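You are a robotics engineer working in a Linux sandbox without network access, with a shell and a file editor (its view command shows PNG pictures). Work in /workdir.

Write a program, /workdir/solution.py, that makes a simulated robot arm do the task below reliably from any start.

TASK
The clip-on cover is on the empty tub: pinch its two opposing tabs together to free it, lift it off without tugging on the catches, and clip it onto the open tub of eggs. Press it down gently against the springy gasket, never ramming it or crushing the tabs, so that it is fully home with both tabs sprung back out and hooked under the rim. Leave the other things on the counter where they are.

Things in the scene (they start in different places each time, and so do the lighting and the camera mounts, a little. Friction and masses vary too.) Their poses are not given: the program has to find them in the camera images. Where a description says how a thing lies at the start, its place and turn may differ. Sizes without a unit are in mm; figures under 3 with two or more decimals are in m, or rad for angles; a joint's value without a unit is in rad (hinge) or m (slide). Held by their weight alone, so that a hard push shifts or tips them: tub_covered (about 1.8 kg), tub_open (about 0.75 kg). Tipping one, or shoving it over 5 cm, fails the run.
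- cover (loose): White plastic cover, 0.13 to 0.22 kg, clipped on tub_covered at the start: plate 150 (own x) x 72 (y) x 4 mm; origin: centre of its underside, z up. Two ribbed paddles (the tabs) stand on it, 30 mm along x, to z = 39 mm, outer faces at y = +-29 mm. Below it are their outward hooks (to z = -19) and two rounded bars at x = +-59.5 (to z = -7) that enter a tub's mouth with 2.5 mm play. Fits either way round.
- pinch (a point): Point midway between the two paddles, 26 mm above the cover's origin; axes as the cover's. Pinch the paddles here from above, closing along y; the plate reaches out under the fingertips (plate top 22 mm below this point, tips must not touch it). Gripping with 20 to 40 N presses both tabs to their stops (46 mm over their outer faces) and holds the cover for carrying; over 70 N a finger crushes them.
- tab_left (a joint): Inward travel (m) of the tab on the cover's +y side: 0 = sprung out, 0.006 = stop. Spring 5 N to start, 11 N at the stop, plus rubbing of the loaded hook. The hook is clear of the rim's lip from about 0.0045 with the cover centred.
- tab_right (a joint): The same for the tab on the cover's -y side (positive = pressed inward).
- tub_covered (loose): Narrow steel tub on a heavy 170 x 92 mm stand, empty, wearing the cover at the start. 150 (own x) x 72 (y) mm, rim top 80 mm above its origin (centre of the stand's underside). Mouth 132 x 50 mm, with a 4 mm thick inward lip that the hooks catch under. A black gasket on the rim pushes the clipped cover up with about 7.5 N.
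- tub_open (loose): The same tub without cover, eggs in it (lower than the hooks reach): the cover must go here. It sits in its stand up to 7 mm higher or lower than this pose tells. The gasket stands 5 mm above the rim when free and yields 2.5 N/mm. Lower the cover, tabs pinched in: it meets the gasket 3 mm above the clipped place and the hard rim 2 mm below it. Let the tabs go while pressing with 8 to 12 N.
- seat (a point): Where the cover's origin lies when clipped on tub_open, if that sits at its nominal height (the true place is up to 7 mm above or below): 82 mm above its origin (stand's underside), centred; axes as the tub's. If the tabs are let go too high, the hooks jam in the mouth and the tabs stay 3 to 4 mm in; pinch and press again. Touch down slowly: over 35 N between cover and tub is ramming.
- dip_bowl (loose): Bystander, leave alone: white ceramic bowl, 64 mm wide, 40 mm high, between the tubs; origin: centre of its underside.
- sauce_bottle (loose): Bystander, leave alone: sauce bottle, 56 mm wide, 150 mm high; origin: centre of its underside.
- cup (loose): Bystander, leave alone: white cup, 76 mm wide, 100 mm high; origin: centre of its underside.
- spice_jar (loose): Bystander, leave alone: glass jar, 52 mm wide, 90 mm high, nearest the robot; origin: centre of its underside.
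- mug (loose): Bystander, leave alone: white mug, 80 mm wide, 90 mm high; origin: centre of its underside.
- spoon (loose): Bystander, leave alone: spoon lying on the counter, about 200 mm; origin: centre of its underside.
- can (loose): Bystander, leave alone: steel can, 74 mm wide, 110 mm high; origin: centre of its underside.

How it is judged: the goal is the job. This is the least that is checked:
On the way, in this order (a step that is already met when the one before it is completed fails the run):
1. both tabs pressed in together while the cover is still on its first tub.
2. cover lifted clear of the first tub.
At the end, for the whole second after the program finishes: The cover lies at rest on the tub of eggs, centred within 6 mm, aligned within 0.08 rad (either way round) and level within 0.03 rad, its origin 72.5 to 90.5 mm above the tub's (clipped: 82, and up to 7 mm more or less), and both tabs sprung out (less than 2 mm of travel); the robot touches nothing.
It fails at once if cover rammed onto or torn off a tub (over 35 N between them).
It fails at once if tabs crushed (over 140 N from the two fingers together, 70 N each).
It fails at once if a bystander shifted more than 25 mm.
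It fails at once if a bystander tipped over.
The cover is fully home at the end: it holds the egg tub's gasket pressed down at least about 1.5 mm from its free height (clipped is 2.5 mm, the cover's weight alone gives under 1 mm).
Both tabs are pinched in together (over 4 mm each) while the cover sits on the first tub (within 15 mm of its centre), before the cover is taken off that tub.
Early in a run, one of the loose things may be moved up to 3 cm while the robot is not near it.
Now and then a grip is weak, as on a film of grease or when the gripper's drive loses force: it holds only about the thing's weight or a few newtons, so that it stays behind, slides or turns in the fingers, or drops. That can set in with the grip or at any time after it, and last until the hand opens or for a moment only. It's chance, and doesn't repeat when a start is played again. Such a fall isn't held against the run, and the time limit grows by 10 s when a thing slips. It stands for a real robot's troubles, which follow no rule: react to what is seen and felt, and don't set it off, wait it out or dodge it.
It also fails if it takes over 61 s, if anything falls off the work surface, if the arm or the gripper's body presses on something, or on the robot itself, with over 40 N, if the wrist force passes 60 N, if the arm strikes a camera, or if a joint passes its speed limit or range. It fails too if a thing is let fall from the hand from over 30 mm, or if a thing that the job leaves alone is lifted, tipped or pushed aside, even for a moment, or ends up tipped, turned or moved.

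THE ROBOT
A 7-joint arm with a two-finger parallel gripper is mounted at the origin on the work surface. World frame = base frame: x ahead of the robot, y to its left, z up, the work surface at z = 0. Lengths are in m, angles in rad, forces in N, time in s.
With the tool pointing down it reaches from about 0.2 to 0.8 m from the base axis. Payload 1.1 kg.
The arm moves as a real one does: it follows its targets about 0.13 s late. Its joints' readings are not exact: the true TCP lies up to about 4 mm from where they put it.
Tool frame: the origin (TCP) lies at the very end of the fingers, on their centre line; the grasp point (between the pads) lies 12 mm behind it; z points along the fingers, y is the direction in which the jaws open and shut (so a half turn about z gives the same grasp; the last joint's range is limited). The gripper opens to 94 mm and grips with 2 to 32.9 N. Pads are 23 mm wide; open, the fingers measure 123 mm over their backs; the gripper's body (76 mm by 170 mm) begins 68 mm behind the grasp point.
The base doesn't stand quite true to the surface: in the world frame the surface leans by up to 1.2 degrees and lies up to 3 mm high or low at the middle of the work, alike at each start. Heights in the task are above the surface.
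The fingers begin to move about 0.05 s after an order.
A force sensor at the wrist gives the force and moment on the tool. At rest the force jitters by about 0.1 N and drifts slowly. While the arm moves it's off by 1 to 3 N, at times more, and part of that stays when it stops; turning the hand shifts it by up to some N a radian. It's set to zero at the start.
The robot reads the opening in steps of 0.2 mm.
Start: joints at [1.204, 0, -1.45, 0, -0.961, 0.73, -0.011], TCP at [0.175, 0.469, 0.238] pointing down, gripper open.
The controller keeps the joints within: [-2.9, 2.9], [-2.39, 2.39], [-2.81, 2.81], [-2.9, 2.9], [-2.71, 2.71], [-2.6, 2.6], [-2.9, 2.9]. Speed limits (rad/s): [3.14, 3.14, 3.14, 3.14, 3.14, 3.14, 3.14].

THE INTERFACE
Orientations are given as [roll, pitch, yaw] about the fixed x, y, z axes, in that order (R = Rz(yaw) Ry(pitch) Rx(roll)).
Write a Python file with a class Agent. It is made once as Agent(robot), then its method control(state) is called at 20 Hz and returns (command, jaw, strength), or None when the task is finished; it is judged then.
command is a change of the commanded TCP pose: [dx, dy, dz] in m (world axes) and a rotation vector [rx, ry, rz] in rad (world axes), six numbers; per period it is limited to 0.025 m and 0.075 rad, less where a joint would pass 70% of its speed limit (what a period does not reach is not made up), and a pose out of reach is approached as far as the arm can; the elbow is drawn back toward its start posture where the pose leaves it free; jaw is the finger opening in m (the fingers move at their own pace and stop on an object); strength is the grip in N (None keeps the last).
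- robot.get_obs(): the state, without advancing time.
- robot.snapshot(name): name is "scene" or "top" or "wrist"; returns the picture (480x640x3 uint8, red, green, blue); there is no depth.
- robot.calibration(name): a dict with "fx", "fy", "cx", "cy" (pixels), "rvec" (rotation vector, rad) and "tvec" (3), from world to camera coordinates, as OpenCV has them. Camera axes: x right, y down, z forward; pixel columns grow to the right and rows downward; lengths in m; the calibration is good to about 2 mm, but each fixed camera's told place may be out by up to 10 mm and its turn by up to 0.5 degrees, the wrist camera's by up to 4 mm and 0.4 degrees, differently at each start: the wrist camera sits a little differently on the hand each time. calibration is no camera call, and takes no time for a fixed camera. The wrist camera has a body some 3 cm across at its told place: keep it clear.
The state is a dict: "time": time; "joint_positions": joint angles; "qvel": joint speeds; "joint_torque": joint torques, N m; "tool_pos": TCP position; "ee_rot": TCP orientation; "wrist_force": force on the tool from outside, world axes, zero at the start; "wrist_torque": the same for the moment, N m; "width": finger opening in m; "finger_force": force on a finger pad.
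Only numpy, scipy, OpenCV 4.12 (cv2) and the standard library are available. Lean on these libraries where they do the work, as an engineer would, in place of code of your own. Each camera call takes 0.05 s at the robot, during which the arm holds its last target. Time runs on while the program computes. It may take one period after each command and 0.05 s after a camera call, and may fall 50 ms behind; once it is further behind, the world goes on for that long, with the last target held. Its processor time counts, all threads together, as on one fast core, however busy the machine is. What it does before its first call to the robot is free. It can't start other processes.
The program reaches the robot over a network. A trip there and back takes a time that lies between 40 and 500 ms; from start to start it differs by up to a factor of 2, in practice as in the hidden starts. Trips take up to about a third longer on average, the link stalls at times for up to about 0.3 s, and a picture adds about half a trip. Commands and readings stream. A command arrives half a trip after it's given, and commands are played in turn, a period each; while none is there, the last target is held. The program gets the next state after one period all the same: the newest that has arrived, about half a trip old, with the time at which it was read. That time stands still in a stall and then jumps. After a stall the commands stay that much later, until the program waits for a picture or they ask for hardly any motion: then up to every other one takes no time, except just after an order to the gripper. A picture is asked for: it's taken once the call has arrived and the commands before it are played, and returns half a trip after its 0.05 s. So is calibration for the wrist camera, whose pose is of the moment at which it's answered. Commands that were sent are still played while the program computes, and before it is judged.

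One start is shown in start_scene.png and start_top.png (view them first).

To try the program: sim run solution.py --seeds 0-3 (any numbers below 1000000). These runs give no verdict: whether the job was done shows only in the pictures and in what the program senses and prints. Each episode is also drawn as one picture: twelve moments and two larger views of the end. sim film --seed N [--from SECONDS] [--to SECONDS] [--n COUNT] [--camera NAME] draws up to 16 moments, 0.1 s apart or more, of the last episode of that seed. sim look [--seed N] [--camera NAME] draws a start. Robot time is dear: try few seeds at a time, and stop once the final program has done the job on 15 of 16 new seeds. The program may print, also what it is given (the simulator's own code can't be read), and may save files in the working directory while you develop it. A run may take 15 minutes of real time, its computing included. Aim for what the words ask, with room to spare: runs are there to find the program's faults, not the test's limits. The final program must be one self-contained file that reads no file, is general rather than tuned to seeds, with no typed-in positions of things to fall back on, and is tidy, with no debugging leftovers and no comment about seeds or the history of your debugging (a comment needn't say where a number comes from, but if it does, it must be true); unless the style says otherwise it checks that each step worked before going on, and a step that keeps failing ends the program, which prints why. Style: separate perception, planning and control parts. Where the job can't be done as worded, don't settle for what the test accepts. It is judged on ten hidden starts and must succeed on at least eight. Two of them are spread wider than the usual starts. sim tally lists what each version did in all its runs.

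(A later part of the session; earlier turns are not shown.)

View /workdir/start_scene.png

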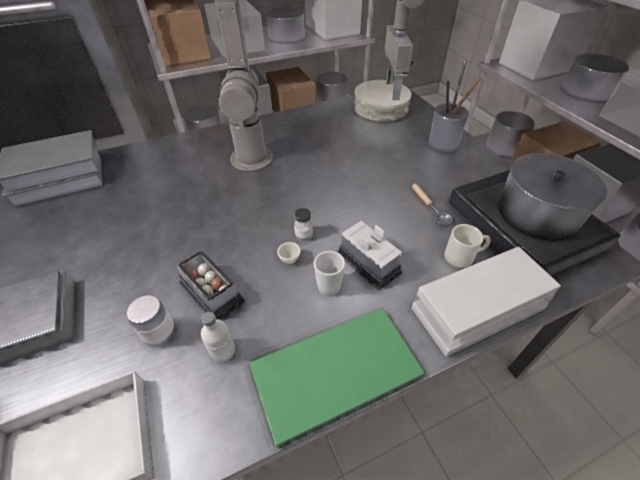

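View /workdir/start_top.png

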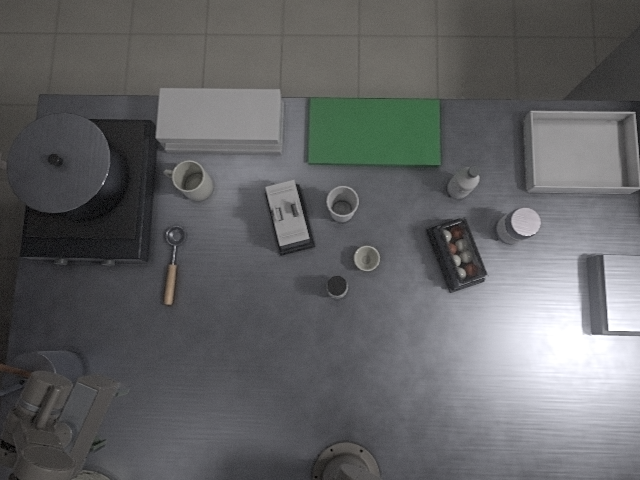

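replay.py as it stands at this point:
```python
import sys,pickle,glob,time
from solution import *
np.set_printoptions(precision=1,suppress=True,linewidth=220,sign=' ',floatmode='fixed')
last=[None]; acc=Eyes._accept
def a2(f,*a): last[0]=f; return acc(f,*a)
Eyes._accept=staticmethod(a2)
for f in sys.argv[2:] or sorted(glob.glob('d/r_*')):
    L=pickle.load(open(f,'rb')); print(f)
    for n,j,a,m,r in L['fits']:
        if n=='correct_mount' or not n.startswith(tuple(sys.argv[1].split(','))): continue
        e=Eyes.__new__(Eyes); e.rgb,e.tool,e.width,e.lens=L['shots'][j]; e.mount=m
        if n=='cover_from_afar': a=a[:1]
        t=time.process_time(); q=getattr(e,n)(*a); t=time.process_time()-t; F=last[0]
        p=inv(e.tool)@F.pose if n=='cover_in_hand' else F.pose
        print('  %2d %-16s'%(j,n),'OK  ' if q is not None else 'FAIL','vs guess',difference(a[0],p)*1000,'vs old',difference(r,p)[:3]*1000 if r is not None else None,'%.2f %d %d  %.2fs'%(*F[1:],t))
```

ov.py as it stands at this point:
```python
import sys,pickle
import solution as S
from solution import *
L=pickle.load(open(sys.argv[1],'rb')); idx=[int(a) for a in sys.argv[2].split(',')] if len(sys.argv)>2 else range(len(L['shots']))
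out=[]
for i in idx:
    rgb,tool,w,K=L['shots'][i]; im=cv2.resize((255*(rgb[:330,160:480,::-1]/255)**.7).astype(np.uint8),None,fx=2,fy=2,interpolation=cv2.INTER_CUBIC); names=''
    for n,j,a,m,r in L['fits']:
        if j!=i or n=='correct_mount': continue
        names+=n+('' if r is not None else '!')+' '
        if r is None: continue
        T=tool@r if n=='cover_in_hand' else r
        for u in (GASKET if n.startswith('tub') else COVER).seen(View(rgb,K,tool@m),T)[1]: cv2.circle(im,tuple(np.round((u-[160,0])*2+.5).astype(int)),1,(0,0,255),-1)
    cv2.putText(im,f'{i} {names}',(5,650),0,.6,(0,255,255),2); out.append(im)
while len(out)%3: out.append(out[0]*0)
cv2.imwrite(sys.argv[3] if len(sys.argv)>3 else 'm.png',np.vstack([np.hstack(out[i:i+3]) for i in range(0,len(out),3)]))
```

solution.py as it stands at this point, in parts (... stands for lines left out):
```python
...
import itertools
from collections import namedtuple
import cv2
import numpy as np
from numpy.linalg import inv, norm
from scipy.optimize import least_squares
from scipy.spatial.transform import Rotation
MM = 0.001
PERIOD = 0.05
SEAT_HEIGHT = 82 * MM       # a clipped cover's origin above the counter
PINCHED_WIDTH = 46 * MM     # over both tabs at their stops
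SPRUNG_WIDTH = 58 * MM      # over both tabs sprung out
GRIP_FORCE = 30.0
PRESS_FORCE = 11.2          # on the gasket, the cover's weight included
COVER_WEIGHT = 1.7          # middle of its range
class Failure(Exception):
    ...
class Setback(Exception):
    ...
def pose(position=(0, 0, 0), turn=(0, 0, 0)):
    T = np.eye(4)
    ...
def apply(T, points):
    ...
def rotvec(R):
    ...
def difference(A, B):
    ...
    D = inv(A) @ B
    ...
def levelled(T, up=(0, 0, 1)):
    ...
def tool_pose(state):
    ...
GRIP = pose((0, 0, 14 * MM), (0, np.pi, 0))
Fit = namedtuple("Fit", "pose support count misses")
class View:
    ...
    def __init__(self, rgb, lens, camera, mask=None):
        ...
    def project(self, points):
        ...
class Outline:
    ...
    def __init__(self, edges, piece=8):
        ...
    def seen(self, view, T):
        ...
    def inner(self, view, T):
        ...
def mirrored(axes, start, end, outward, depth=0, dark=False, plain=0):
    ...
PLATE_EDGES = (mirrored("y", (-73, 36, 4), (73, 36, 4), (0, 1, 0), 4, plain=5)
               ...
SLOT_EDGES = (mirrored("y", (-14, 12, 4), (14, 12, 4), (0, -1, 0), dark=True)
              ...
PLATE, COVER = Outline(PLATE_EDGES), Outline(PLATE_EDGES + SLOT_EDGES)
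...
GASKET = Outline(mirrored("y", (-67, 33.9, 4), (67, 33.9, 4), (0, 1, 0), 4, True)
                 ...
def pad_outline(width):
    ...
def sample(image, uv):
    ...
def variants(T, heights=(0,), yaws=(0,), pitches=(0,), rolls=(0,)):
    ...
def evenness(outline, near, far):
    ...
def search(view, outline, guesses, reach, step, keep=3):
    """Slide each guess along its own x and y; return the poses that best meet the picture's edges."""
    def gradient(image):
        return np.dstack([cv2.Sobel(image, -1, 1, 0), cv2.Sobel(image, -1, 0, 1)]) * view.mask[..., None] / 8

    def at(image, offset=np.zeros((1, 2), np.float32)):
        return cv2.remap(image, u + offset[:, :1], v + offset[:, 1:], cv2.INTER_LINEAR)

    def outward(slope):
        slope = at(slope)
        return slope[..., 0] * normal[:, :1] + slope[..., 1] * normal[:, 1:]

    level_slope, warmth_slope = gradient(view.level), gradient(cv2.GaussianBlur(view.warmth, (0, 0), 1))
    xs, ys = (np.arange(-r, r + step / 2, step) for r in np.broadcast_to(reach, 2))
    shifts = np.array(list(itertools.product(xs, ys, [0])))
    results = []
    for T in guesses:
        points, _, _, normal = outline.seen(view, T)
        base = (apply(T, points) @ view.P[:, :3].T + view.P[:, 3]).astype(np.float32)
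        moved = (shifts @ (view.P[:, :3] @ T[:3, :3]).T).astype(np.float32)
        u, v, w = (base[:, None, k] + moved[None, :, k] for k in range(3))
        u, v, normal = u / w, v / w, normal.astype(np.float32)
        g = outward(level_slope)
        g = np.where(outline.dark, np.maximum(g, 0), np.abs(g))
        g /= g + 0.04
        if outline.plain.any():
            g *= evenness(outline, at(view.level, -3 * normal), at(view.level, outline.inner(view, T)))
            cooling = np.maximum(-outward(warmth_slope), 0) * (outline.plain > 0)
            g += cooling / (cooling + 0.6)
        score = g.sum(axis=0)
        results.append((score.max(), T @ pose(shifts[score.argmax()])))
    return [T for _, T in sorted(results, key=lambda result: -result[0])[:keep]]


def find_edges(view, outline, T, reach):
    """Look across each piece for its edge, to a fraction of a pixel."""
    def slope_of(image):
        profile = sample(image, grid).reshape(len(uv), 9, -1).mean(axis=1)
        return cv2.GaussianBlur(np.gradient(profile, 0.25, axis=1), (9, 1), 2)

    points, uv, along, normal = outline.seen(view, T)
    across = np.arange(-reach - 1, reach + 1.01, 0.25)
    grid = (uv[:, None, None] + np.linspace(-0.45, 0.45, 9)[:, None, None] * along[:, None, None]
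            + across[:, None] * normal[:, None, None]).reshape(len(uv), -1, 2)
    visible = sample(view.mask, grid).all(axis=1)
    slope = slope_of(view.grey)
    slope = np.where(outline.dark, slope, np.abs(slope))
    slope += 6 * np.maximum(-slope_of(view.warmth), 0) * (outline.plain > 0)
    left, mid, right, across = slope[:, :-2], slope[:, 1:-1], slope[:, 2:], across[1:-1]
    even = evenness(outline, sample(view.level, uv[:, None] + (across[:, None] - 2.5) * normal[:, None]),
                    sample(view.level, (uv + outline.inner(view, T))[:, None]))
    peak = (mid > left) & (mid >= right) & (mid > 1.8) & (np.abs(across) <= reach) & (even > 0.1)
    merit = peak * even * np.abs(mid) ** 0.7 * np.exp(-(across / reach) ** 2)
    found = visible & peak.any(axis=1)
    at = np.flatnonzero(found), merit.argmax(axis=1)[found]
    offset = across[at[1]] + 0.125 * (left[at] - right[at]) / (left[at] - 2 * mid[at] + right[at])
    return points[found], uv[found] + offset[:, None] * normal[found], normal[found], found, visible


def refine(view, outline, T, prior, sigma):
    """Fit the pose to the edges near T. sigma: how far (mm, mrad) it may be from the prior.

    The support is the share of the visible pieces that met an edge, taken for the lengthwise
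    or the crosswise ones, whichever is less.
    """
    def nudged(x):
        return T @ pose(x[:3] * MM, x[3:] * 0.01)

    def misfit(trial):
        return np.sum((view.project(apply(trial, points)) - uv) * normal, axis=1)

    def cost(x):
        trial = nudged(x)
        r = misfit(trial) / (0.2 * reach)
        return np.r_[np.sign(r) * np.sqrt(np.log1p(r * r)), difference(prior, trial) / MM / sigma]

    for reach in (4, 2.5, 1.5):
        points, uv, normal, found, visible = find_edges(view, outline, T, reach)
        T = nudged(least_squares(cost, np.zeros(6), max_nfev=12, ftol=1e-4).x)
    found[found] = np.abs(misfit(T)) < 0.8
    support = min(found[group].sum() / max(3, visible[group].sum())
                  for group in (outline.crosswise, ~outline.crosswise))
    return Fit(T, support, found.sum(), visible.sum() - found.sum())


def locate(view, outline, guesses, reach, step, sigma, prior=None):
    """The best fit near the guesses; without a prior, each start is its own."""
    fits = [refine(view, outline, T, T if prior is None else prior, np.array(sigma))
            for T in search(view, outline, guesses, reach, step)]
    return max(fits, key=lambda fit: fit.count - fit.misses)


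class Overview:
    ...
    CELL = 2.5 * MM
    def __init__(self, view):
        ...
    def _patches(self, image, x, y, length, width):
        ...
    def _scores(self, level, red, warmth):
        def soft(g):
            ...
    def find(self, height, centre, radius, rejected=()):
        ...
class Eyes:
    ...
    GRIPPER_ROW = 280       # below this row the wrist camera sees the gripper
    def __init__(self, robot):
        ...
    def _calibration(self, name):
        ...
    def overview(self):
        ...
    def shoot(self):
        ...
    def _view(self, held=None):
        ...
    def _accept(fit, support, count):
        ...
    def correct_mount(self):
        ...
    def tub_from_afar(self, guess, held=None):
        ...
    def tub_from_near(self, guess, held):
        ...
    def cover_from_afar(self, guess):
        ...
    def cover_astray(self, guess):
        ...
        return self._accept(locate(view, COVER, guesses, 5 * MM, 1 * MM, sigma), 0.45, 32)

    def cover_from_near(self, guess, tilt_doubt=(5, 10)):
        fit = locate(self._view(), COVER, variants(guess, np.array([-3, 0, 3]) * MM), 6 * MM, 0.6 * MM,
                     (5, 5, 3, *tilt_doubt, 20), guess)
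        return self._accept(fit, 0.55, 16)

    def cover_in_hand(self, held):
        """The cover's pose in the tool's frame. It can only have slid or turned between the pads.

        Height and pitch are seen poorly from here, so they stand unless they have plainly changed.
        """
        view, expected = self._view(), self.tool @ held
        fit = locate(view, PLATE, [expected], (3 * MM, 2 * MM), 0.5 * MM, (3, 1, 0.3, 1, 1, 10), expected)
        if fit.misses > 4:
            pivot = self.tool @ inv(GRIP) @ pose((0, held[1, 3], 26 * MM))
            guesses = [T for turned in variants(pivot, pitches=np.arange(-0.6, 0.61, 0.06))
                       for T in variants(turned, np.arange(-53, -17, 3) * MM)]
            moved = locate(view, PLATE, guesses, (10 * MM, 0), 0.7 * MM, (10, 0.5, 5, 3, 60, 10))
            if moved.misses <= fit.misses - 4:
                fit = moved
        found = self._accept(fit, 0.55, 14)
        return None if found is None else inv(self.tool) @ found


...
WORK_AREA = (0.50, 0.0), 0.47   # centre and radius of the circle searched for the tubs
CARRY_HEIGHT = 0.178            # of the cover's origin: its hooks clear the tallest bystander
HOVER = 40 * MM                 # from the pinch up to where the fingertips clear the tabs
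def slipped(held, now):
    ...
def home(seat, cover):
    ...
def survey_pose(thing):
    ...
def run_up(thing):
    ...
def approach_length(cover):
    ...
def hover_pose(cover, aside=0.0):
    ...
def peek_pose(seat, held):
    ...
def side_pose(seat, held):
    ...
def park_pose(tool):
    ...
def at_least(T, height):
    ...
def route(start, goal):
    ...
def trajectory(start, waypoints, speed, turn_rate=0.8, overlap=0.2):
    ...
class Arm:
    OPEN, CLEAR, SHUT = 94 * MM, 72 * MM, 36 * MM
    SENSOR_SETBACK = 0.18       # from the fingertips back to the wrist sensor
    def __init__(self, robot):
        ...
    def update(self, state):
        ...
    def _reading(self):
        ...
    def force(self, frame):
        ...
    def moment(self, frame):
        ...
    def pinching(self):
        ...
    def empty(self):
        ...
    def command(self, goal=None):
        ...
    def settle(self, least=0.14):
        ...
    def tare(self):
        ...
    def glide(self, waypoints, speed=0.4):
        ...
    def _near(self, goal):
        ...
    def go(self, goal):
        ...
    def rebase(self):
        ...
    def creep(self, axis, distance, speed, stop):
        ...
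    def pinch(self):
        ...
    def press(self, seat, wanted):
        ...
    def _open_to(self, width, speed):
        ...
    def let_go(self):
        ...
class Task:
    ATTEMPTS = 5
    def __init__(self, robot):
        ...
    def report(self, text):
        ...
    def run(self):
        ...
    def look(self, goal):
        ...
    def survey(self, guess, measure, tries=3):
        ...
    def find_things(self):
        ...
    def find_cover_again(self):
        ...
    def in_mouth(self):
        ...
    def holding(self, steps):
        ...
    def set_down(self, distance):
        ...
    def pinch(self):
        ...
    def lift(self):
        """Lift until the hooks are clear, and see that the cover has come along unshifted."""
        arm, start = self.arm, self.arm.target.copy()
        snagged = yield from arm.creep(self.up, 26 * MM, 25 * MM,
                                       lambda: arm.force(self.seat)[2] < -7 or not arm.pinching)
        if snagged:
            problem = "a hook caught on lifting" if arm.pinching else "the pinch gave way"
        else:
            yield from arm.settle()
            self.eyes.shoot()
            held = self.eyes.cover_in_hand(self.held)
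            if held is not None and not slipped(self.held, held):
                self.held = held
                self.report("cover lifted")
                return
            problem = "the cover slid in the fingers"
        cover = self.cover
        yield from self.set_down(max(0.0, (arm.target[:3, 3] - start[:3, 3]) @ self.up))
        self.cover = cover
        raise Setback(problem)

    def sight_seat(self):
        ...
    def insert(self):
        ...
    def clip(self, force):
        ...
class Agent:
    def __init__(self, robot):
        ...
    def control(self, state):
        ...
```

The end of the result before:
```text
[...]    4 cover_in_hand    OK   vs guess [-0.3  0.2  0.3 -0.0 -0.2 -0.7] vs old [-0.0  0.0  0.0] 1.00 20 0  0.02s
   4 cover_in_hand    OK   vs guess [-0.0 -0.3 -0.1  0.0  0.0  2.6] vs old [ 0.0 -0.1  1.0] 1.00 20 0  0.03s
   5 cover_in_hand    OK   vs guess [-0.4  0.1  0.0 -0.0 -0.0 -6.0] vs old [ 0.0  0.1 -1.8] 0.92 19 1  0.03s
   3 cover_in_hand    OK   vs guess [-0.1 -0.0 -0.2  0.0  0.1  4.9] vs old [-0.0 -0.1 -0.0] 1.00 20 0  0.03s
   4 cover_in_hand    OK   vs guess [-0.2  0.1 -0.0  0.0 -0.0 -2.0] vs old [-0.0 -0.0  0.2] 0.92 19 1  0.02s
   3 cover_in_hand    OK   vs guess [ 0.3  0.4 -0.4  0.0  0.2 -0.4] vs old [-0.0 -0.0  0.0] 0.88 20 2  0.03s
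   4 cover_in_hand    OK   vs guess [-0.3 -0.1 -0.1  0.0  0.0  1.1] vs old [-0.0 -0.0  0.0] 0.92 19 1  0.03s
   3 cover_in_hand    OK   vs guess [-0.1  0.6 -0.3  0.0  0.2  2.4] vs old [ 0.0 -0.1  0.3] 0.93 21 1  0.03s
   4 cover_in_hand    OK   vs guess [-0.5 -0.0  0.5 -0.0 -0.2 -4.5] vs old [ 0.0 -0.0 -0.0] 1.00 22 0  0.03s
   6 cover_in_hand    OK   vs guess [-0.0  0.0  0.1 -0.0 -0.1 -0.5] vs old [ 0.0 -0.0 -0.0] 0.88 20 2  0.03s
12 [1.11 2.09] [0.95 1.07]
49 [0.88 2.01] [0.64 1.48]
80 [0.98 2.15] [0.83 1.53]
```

```bash
cd /workdir; python3 - <<'E'
s=open('solution.py').read()
def rep(a,b,n=1):
    global s
    assert s.count(a)==n,(a,s.count(a)); s=s.replace(a,b)
rep("    found[found] = np.abs(misfit(T)) < 0.8\n","    found[found] = np.abs(misfit(T)) < np.where(outline.plain[found, 0] > 0, 1.2, 0.8)\n")
open('solution.py','w').write(s)
E
OMP_NUM_THREADS=1 python3 replay.py cover > rp.txt; grep -c OK rp.txt; grep FAIL rp.txt; echo; awk '/OK/{ if ($(NF-3)<0.85) print}' rp.txt; python3 ov.py d/r_1890583.pkl 0,4,5
cat > t7.py <<'E'
# in-hand detector with a wrong expectation (as after a slide or turn): must recover the logged pose
import pickle,glob
from solution import *
np.set_printoptions(precision=1,suppress=True,linewidth=220,sign=' ',floatmode='fixed')
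for f in sorted(glob.glob('d/r_*'))[::2]:
    L=pickle.load(open(f,'rb')); n,j,a,m,r=[x for x in L['fits'] if x[0]=='cover_in_hand'][-1]
    e=Eyes.__new__(Eyes); e.rgb,e.tool,e.width,e.lens=L['shots'][j]; e.mount=m; o=[]
    for d in (pose((0,0,.003)),pose((0,0,.008)),pose((0,0,.026))@pose(turn=(0,.1,0))@pose((0,0,-.026))):
        q=e.cover_in_hand(r@d); o.append(None if q is None else difference(r,q)[[0,1,2,4]]*1000)
    print(*o)
E
OMP_NUM_THREADS=1 python3 t7.py
```

View /workdir/m.png

```text
156
   3 cover_in_hand    FAIL vs guess [-0.1  0.3 -0.1  0.0 -0.0 -5.4] vs old [  1.0   5.5  25.0] 0.50 18 4  0.04s

   5 cover_from_near  OK   vs guess [ 0.5 -0.0 -2.0 -0.6  6.2  3.3] vs old [ 0.1 -0.1  0.2] 0.70 25 3  0.08s
   6 cover_from_near  OK   vs guess [ 0.6 -0.6 -1.6  0.2  0.7  0.8] vs old [-0.0 -0.0 -0.1] 0.80 26 2  0.06s
   5 cover_from_near  OK   vs guess [ 0.9 -0.4 -0.8 -0.7 11.4  0.0] vs old [-0.1 -0.0  0.3] 0.80 24 4  0.07s
   5 cover_from_near  OK   vs guess [ 0.7 -0.6 -1.5  0.4 -8.3  1.2] vs old [-0.0  0.1 -0.5] 0.80 26 2  0.07s
   5 cover_in_hand    OK   vs guess [ 0.6  1.7 -0.2  0.0  0.1  0.9] vs old [-0.0 -0.1 -0.1] 0.83 18 2  0.03s
   7 cover_from_near  OK   vs guess [ 0.2 -2.3 -0.0 -0.6 19.6  1.8] vs old [-0.0 -0.0  0.1] 0.80 26 2  0.06s
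   9 cover_from_near  OK   vs guess [  1.6  -0.1   2.2 -27.4  18.5   2.9] vs old [-0.0 -0.0  0.0] 0.80 26 2  0.06s
  10 cover_from_near  OK   vs guess [ 0.2 -2.8 -1.1 -0.7 17.8  2.6] vs old [ 0.0 -0.0 -0.0] 0.80 26 2  0.07s
   2 cover_from_near  OK   vs guess [ 0.6  1.1 -0.2 -0.1  2.3 -0.8] vs old [-0.0 -0.0  0.0] 0.80 26 2  0.06s
   7 cover_from_near  OK   vs guess [ 1.0  0.1 -1.5 -0.8 -7.4  0.7] vs old [-0.0  0.0  0.1] 0.80 25 3  0.07s
   6 cover_from_near  OK   vs guess [ 0.1 -0.3 -0.5  0.2  5.9 -0.8] vs old [-0.0  0.0 -0.0] 0.80 28 4  0.07s
   2 cover_from_near  OK   vs guess [-0.1  1.3 -1.3  0.2  1.3  1.4] vs old [-0.0 -0.0 -0.1] 0.70 25 3  0.07s
   4 cover_in_hand    OK   vs guess [-0.0 -0.4 -0.5  0.0  0.2  1.7] vs old [-0.0 -0.0  0.1] 0.75 18 2  0.03s
   7 cover_from_near  OK   vs guess [-0.0 -0.4 -1.5 -0.8 -6.6  0.8] vs old [-0.0  0.0  0.3] 0.80 26 2  0.07s
   5 cover_from_near  OK   vs guess [ 0.5 -0.4 -0.1 -0.0  6.8 -0.9] vs old [-0.0  0.0  0.0] 0.80 26 2  0.07s
[ 0.1 -0.5  2.3  0.4] [  0.0   0.0  -0.8 -14.3] [  0.0   0.0  -0.8 -14.0]
[  0.0  -0.0  -0.7 -12.9] [ 0.1  2.0  8.2 -0.2] [  0.0  -0.0  -0.7 -13.2]
[  0.0   0.0  -1.0 -29.7] [ 0.1 -1.5  7.8  0.0] [  0.0   0.0  -1.0 -29.7]
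[ 0.0  0.6  2.6  0.3] [ 0.0  0.0  0.3  2.3] [-0.1  0.3  0.3 99.8]
[-0.0  0.7  2.7  0.1] [ 0.0 -0.0 -0.5 -9.6] [ 0.0 -0.0 -0.5 -9.7]
[ 0.0  0.0 -0.2 -4.4] [ 0.0  0.0 -0.2 -4.3] [ 0.0  0.0 -0.2 -4.3]
[ 0.0 -0.0 -0.1 -2.9] [ 0.1  1.9  8.0 -0.1] [-0.0 -0.0 -0.1 -3.0]
[ 0.0 -0.3  2.0  0.5] [  0.0   0.0  -0.5 -10.7] [  0.0   0.0  -0.5 -10.7]
[-0.0  0.4  2.2  0.4] [-0.1  0.1  1.1 31.3] [-0.1  0.1  1.1 31.2]
[ 0.1  0.6  2.4  0.4] [ 0.0  0.0 -0.3 -4.6] [ 0.0  0.0 -0.3 -4.6]
[  0.0   0.1  -0.9 -14.2] [  0.0   0.1  -0.9 -14.4] [  0.0   0.1  -1.0 -14.5]
[ 0.0 -0.0 -0.4 -7.8] [ 0.0  1.9  8.4 -0.3] [-0.1 -0.3  0.2 99.9]
```

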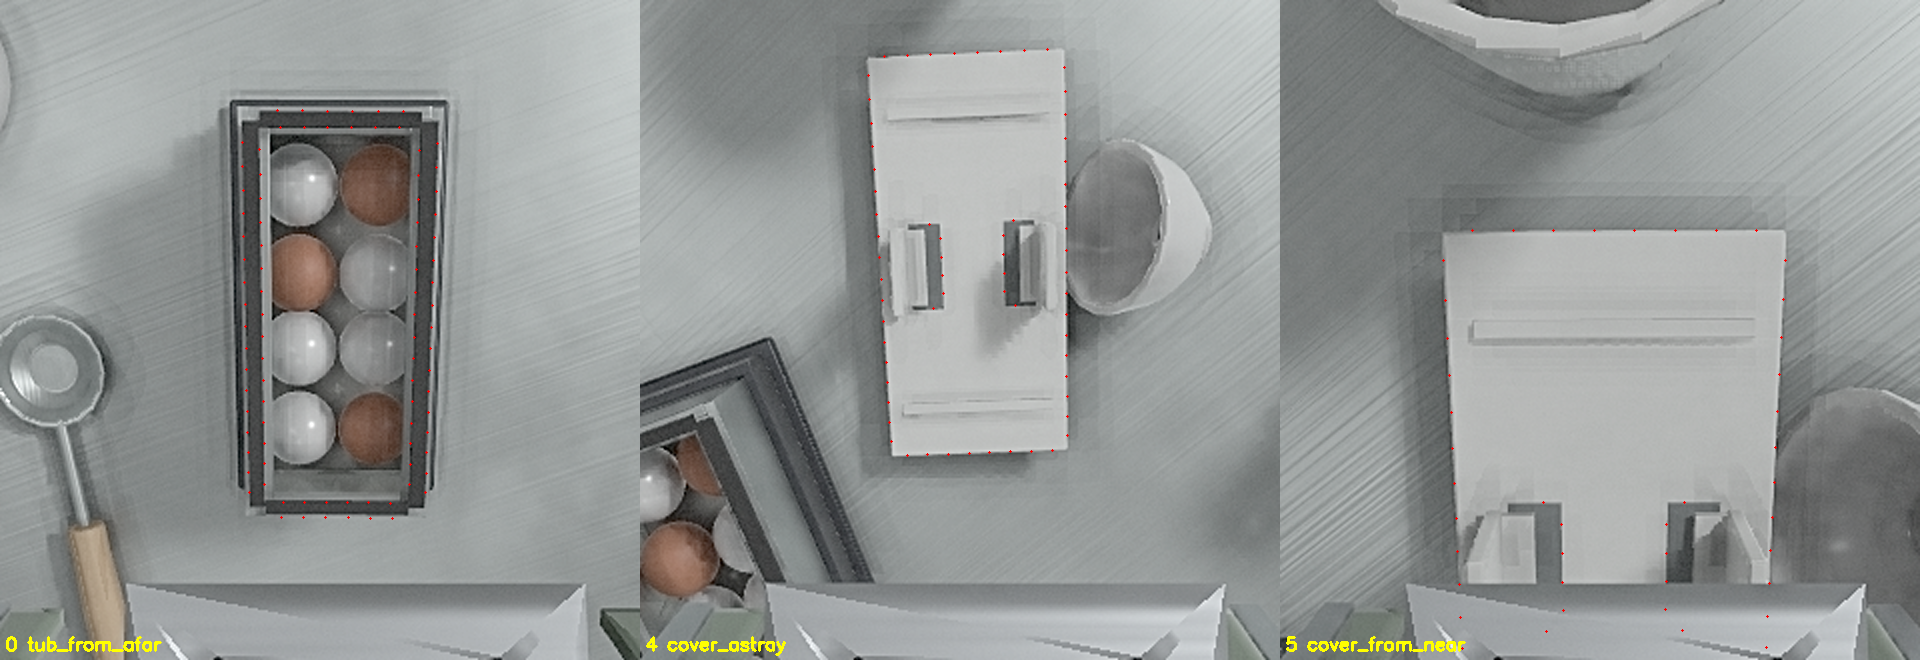

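```bash
cd /workdir; python3 - <<'E'
s=open('solution.py').read()
def rep(a,b,n=1):
    global s
    assert s.count(a)==n,(a,s.count(a)); s=s.replace(a,b)
rep("    peak = (mid > left) & (mid >= right) & (mid > 1.8) & (np.abs(across) <= reach) & (even > 0.1)",
"    faintest = np.where(outline.plain > 0, 3, 1.5)\n    peak = (mid > left) & (mid >= right) & (mid > faintest) & (np.abs(across) <= reach) & (even > 0.02)")
rep('return the poses that best meet the picture\'s edges."""','return (score, pose) of those that best meet strong edges."""')
rep("    return [T for _, T in sorted(results, key=lambda result: -result[0])[:keep]]","    return sorted(results, key=lambda result: -result[0])[:keep]")
rep("for T in search(view, outline, guesses, reach, step)]","for _, T in search(view, outline, guesses, reach, step)]")
rep("score = g.sum(axis=0)","score = g.sum(axis=0)")
a=s.index("        if fit.misses > 4:"); b=s.index("        found = self._accept(fit, 0.55, 14)")
s=s[:a]+'''        pivot = self.tool @ inv(GRIP) @ pose((0, held[1, 3], 26 * MM))
        guesses = [T for turned in variants(pivot, pitches=np.arange(-0.6, 0.61, 0.06))
                   for T in variants(turned, np.arange(-53, -17, 3) * MM)]
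        moved = locate(view, PLATE, guesses, (10 * MM, 0), 0.7 * MM, (10, 0.5, 5, 3, 60, 10))
        if strength(view, PLATE, moved.pose) > 1.1 * strength(view, PLATE, fit.pose):
            fit = moved
'''+s[b:]
rep('''def find_edges(''','''def strength(view, outline, T):
    """How strong the picture's edges are along the outline, for each piece in sight."""
    in_sight = sample(view.mask, outline.seen(view, T)[1][None]).sum()
    return search(view, outline, [T], 0, MM)[0][0] / max(in_sight, 15)


def find_edges(''')
open('solution.py','w').write(s)
E
cat >> t7.py <<'E'
import solution as S
st=S.strength; rec=[]
def spy(*a): r=st(*a); rec.append(r); return r
S.strength=spy
for f in sorted(glob.glob('d/r_*')):
    L=pickle.load(open(f,'rb'))
    for n,j,a,m,r in L['fits']:
        if n=='cover_in_hand':
            e=Eyes.__new__(Eyes); e.rgb,e.tool,e.width,e.lens=L['shots'][j]; e.mount=m; q=e.cover_in_hand(*a)
            print('%.2f/%.2f%s'%(rec[-2]/rec[-1],rec[-1],'' if q is not None else '!'),end=' ')
E
OMP_NUM_THREADS=1 python3 t7.py; OMP_NUM_THREADS=1 python3 replay.py cover > rp.txt; grep -c OK rp.txt; grep FAIL rp.txt; echo; awk '/OK/{ if ($(NF-3)<0.75) print}' rp.txt; grep in_hand rp.txt | tail -2
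```

```text
[  0.0   0.0  -0.8 -14.1] [  0.0   0.0  -0.8 -14.3] [  0.0   0.0  -0.8 -14.0]
[  0.0  -0.0  -0.7 -12.9] [  0.0  -0.0  -0.7 -13.0] [  0.0  -0.0  -0.7 -13.2]
[  0.0   0.0  -1.0 -29.7] [  0.0   0.0  -1.0 -29.7] [  0.0   0.0  -1.0 -29.7]
[ 0.0  0.6  2.6  0.3] [ 0.0  0.0  0.3  2.3] [ 0.0  0.0  0.3  2.3]
[ 0.0 -0.0 -0.5 -9.6] [ 0.0 -0.0 -0.5 -9.6] [ 0.0 -0.0 -0.5 -9.7]
[ 0.0  0.0 -0.2 -4.5] [ 0.0  0.0 -0.2 -4.5] [ 0.0  0.0 -0.2 -4.5]
[ 0.0 -0.0 -0.1 -2.9] [-0.0 -0.0 -0.1 -2.9] [-0.0 -0.0 -0.1 -3.0]
[  0.0   0.0  -0.5 -10.7] [  0.0   0.0  -0.5 -10.7] [  0.0   0.0  -0.5 -10.7]
[-0.1  0.1  1.1 31.2] [-0.1  0.1  1.1 31.3] [-0.1  0.1  1.1 31.2]
[ 0.0  0.0 -0.3 -4.5] [ 0.0  0.0 -0.3 -4.6] [ 0.0  0.0 -0.3 -4.6]
[  0.0   0.1  -0.9 -14.2] [  0.0   0.1  -0.9 -14.4] [  0.0   0.1  -1.0 -14.5]
[ 0.0 -0.0 -0.4 -8.1] [ 0.0 -0.0 -0.4 -8.1] [ 0.0 -0.0 -0.4 -8.1]
1.00/1.19 1.00/1.21 1.00/1.13 1.00/1.27 1.00/1.17 1.53/0.83 1.71/0.72 1.50/0.86 1.00/1.15 1.00/1.25 1.00/1.05 1.00/0.98 1.00/0.90 1.00/1.39 1.00/1.25 1.00/1.20 1.00/0.96 1.00/1.19 0.99/1.14 1.00/1.22 1.00/1.18 1.00/1.09 1.00/1.07 1.01/1.08 0.82/0.86 1.53/0.51 1.01/0.75 1.01/0.73 1.00/1.31 1.00/1.22 1.00/1.22 1.00/1.16 1.00/0.94 0.99/1.01 1.00/1.33 1.04/1.17 1.00/0.82 1.00/0.78 0.98/0.82 1.00/0.88 1.00/0.87 1.00/1.16 1.01/1.03 0.99/1.08 1.00/1.11 1.01/1.11 1.01/1.24 1.01/1.28 1.00/1.16 1.00/1.06 1.00/1.30 1.00/1.11 1.00/1.06 1.00/1.41 1.00/1.30 1.00/1.26 1.01/1.11 1.00/1.43 1.00/1.33 1.00/1.37 1.00/1.33 0.98/1.23 1.00/1.15 1.00/1.04 157

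   5 cover_from_near  OK   vs guess [ 0.5 -0.0 -2.0 -0.6  6.2  3.3] vs old [ 0.1 -0.1  0.2] 0.70 25 3  0.08s
   2 cover_from_near  OK   vs guess [-0.1  1.3 -1.3  0.2  1.3  1.4] vs old [-0.0 -0.0 -0.1] 0.70 25 3  0.06s
   4 cover_in_hand    OK   vs guess [-0.5 -0.0  0.5 -0.0 -0.2 -4.5] vs old [ 0.0 -0.0 -0.0] 1.00 22 0  0.18s
   6 cover_in_hand    OK   vs guess [-0.0  0.0  0.1 -0.0 -0.1 -0.5] vs old [ 0.0 -0.0 -0.0] 1.00 22 0  0.19s
```

```bash
cd /workdir; grep -A12 1969817 rp.txt | cut -c1-140;  python3 ov.py d/r_1969817.pkl 4,5,6,7,8,9
```

View /workdir/m.png

```text
d/r_1969817.pkl
   2 cover_from_afar  OK   vs guess [ -5.9 -12.7   5.0   1.1  -6.2  40.5] vs old [-0.0  0.0 -0.1] 0.90 62 2  0.47s
   3 cover_from_near  OK   vs guess [-0.2  1.0 -0.7  0.2  4.5  4.9] vs old [-0.1 -0.1 -0.1] 0.90 27 1  0.09s
   4 cover_in_hand    OK   vs guess [-0.6  0.4 -0.2  0.0  0.2  2.3] vs old [ 0.0 -0.0 -0.1] 1.00 20 0  0.18s
   5 cover_in_hand    OK   vs guess [  0.6  -0.6 -10.3   1.0  -2.5  -0.5] vs old [ -0.0  -2.4 -10.3] 1.00 22 0  0.16s
   6 cover_astray     OK   vs guess [   1.3   -2.7  -11.4 -110.3  -21.0  -15.5] vs old [ 0.0 -0.0  0.0] 0.98 63 1  1.01s
   7 cover_from_near  OK   vs guess [ -0.7   0.7   0.6  -9.7 -13.2  10.4] vs old [ 0.1 -0.0  0.0] 1.00 28 0  0.07s
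   8 cover_in_hand    OK   vs guess [-0.5  0.7 -0.4  0.0  0.2 -2.2] vs old [-0.0  0.1  0.1] 1.00 20 0  0.17s
   9 cover_in_hand    OK   vs guess [-0.0 -0.1 -0.6  0.0  0.4  0.7] vs old [ 0.0 -0.0 -0.1] 1.00 20 0  0.15s
  10 cover_from_near  OK   vs guess [ 0.1  0.4 -1.2 -1.2 -7.8 -3.5] vs old [ 0.0  0.0 -0.0] 1.00 28 0  0.06s
d/r_2058527.pkl
   2 cover_from_afar  OK   vs guess [ -7.4 -11.1   2.9  -1.5   6.5 -30.7] vs old [-0.0  0.0  0.0] 0.95 63 1  0.44s
   3 cover_from_near  OK   vs guess [ 0.4  0.3  0.6 -0.8  3.2  0.4] vs old [ 0.0 -0.0  0.0] 1.00 28 0  0.05s
```

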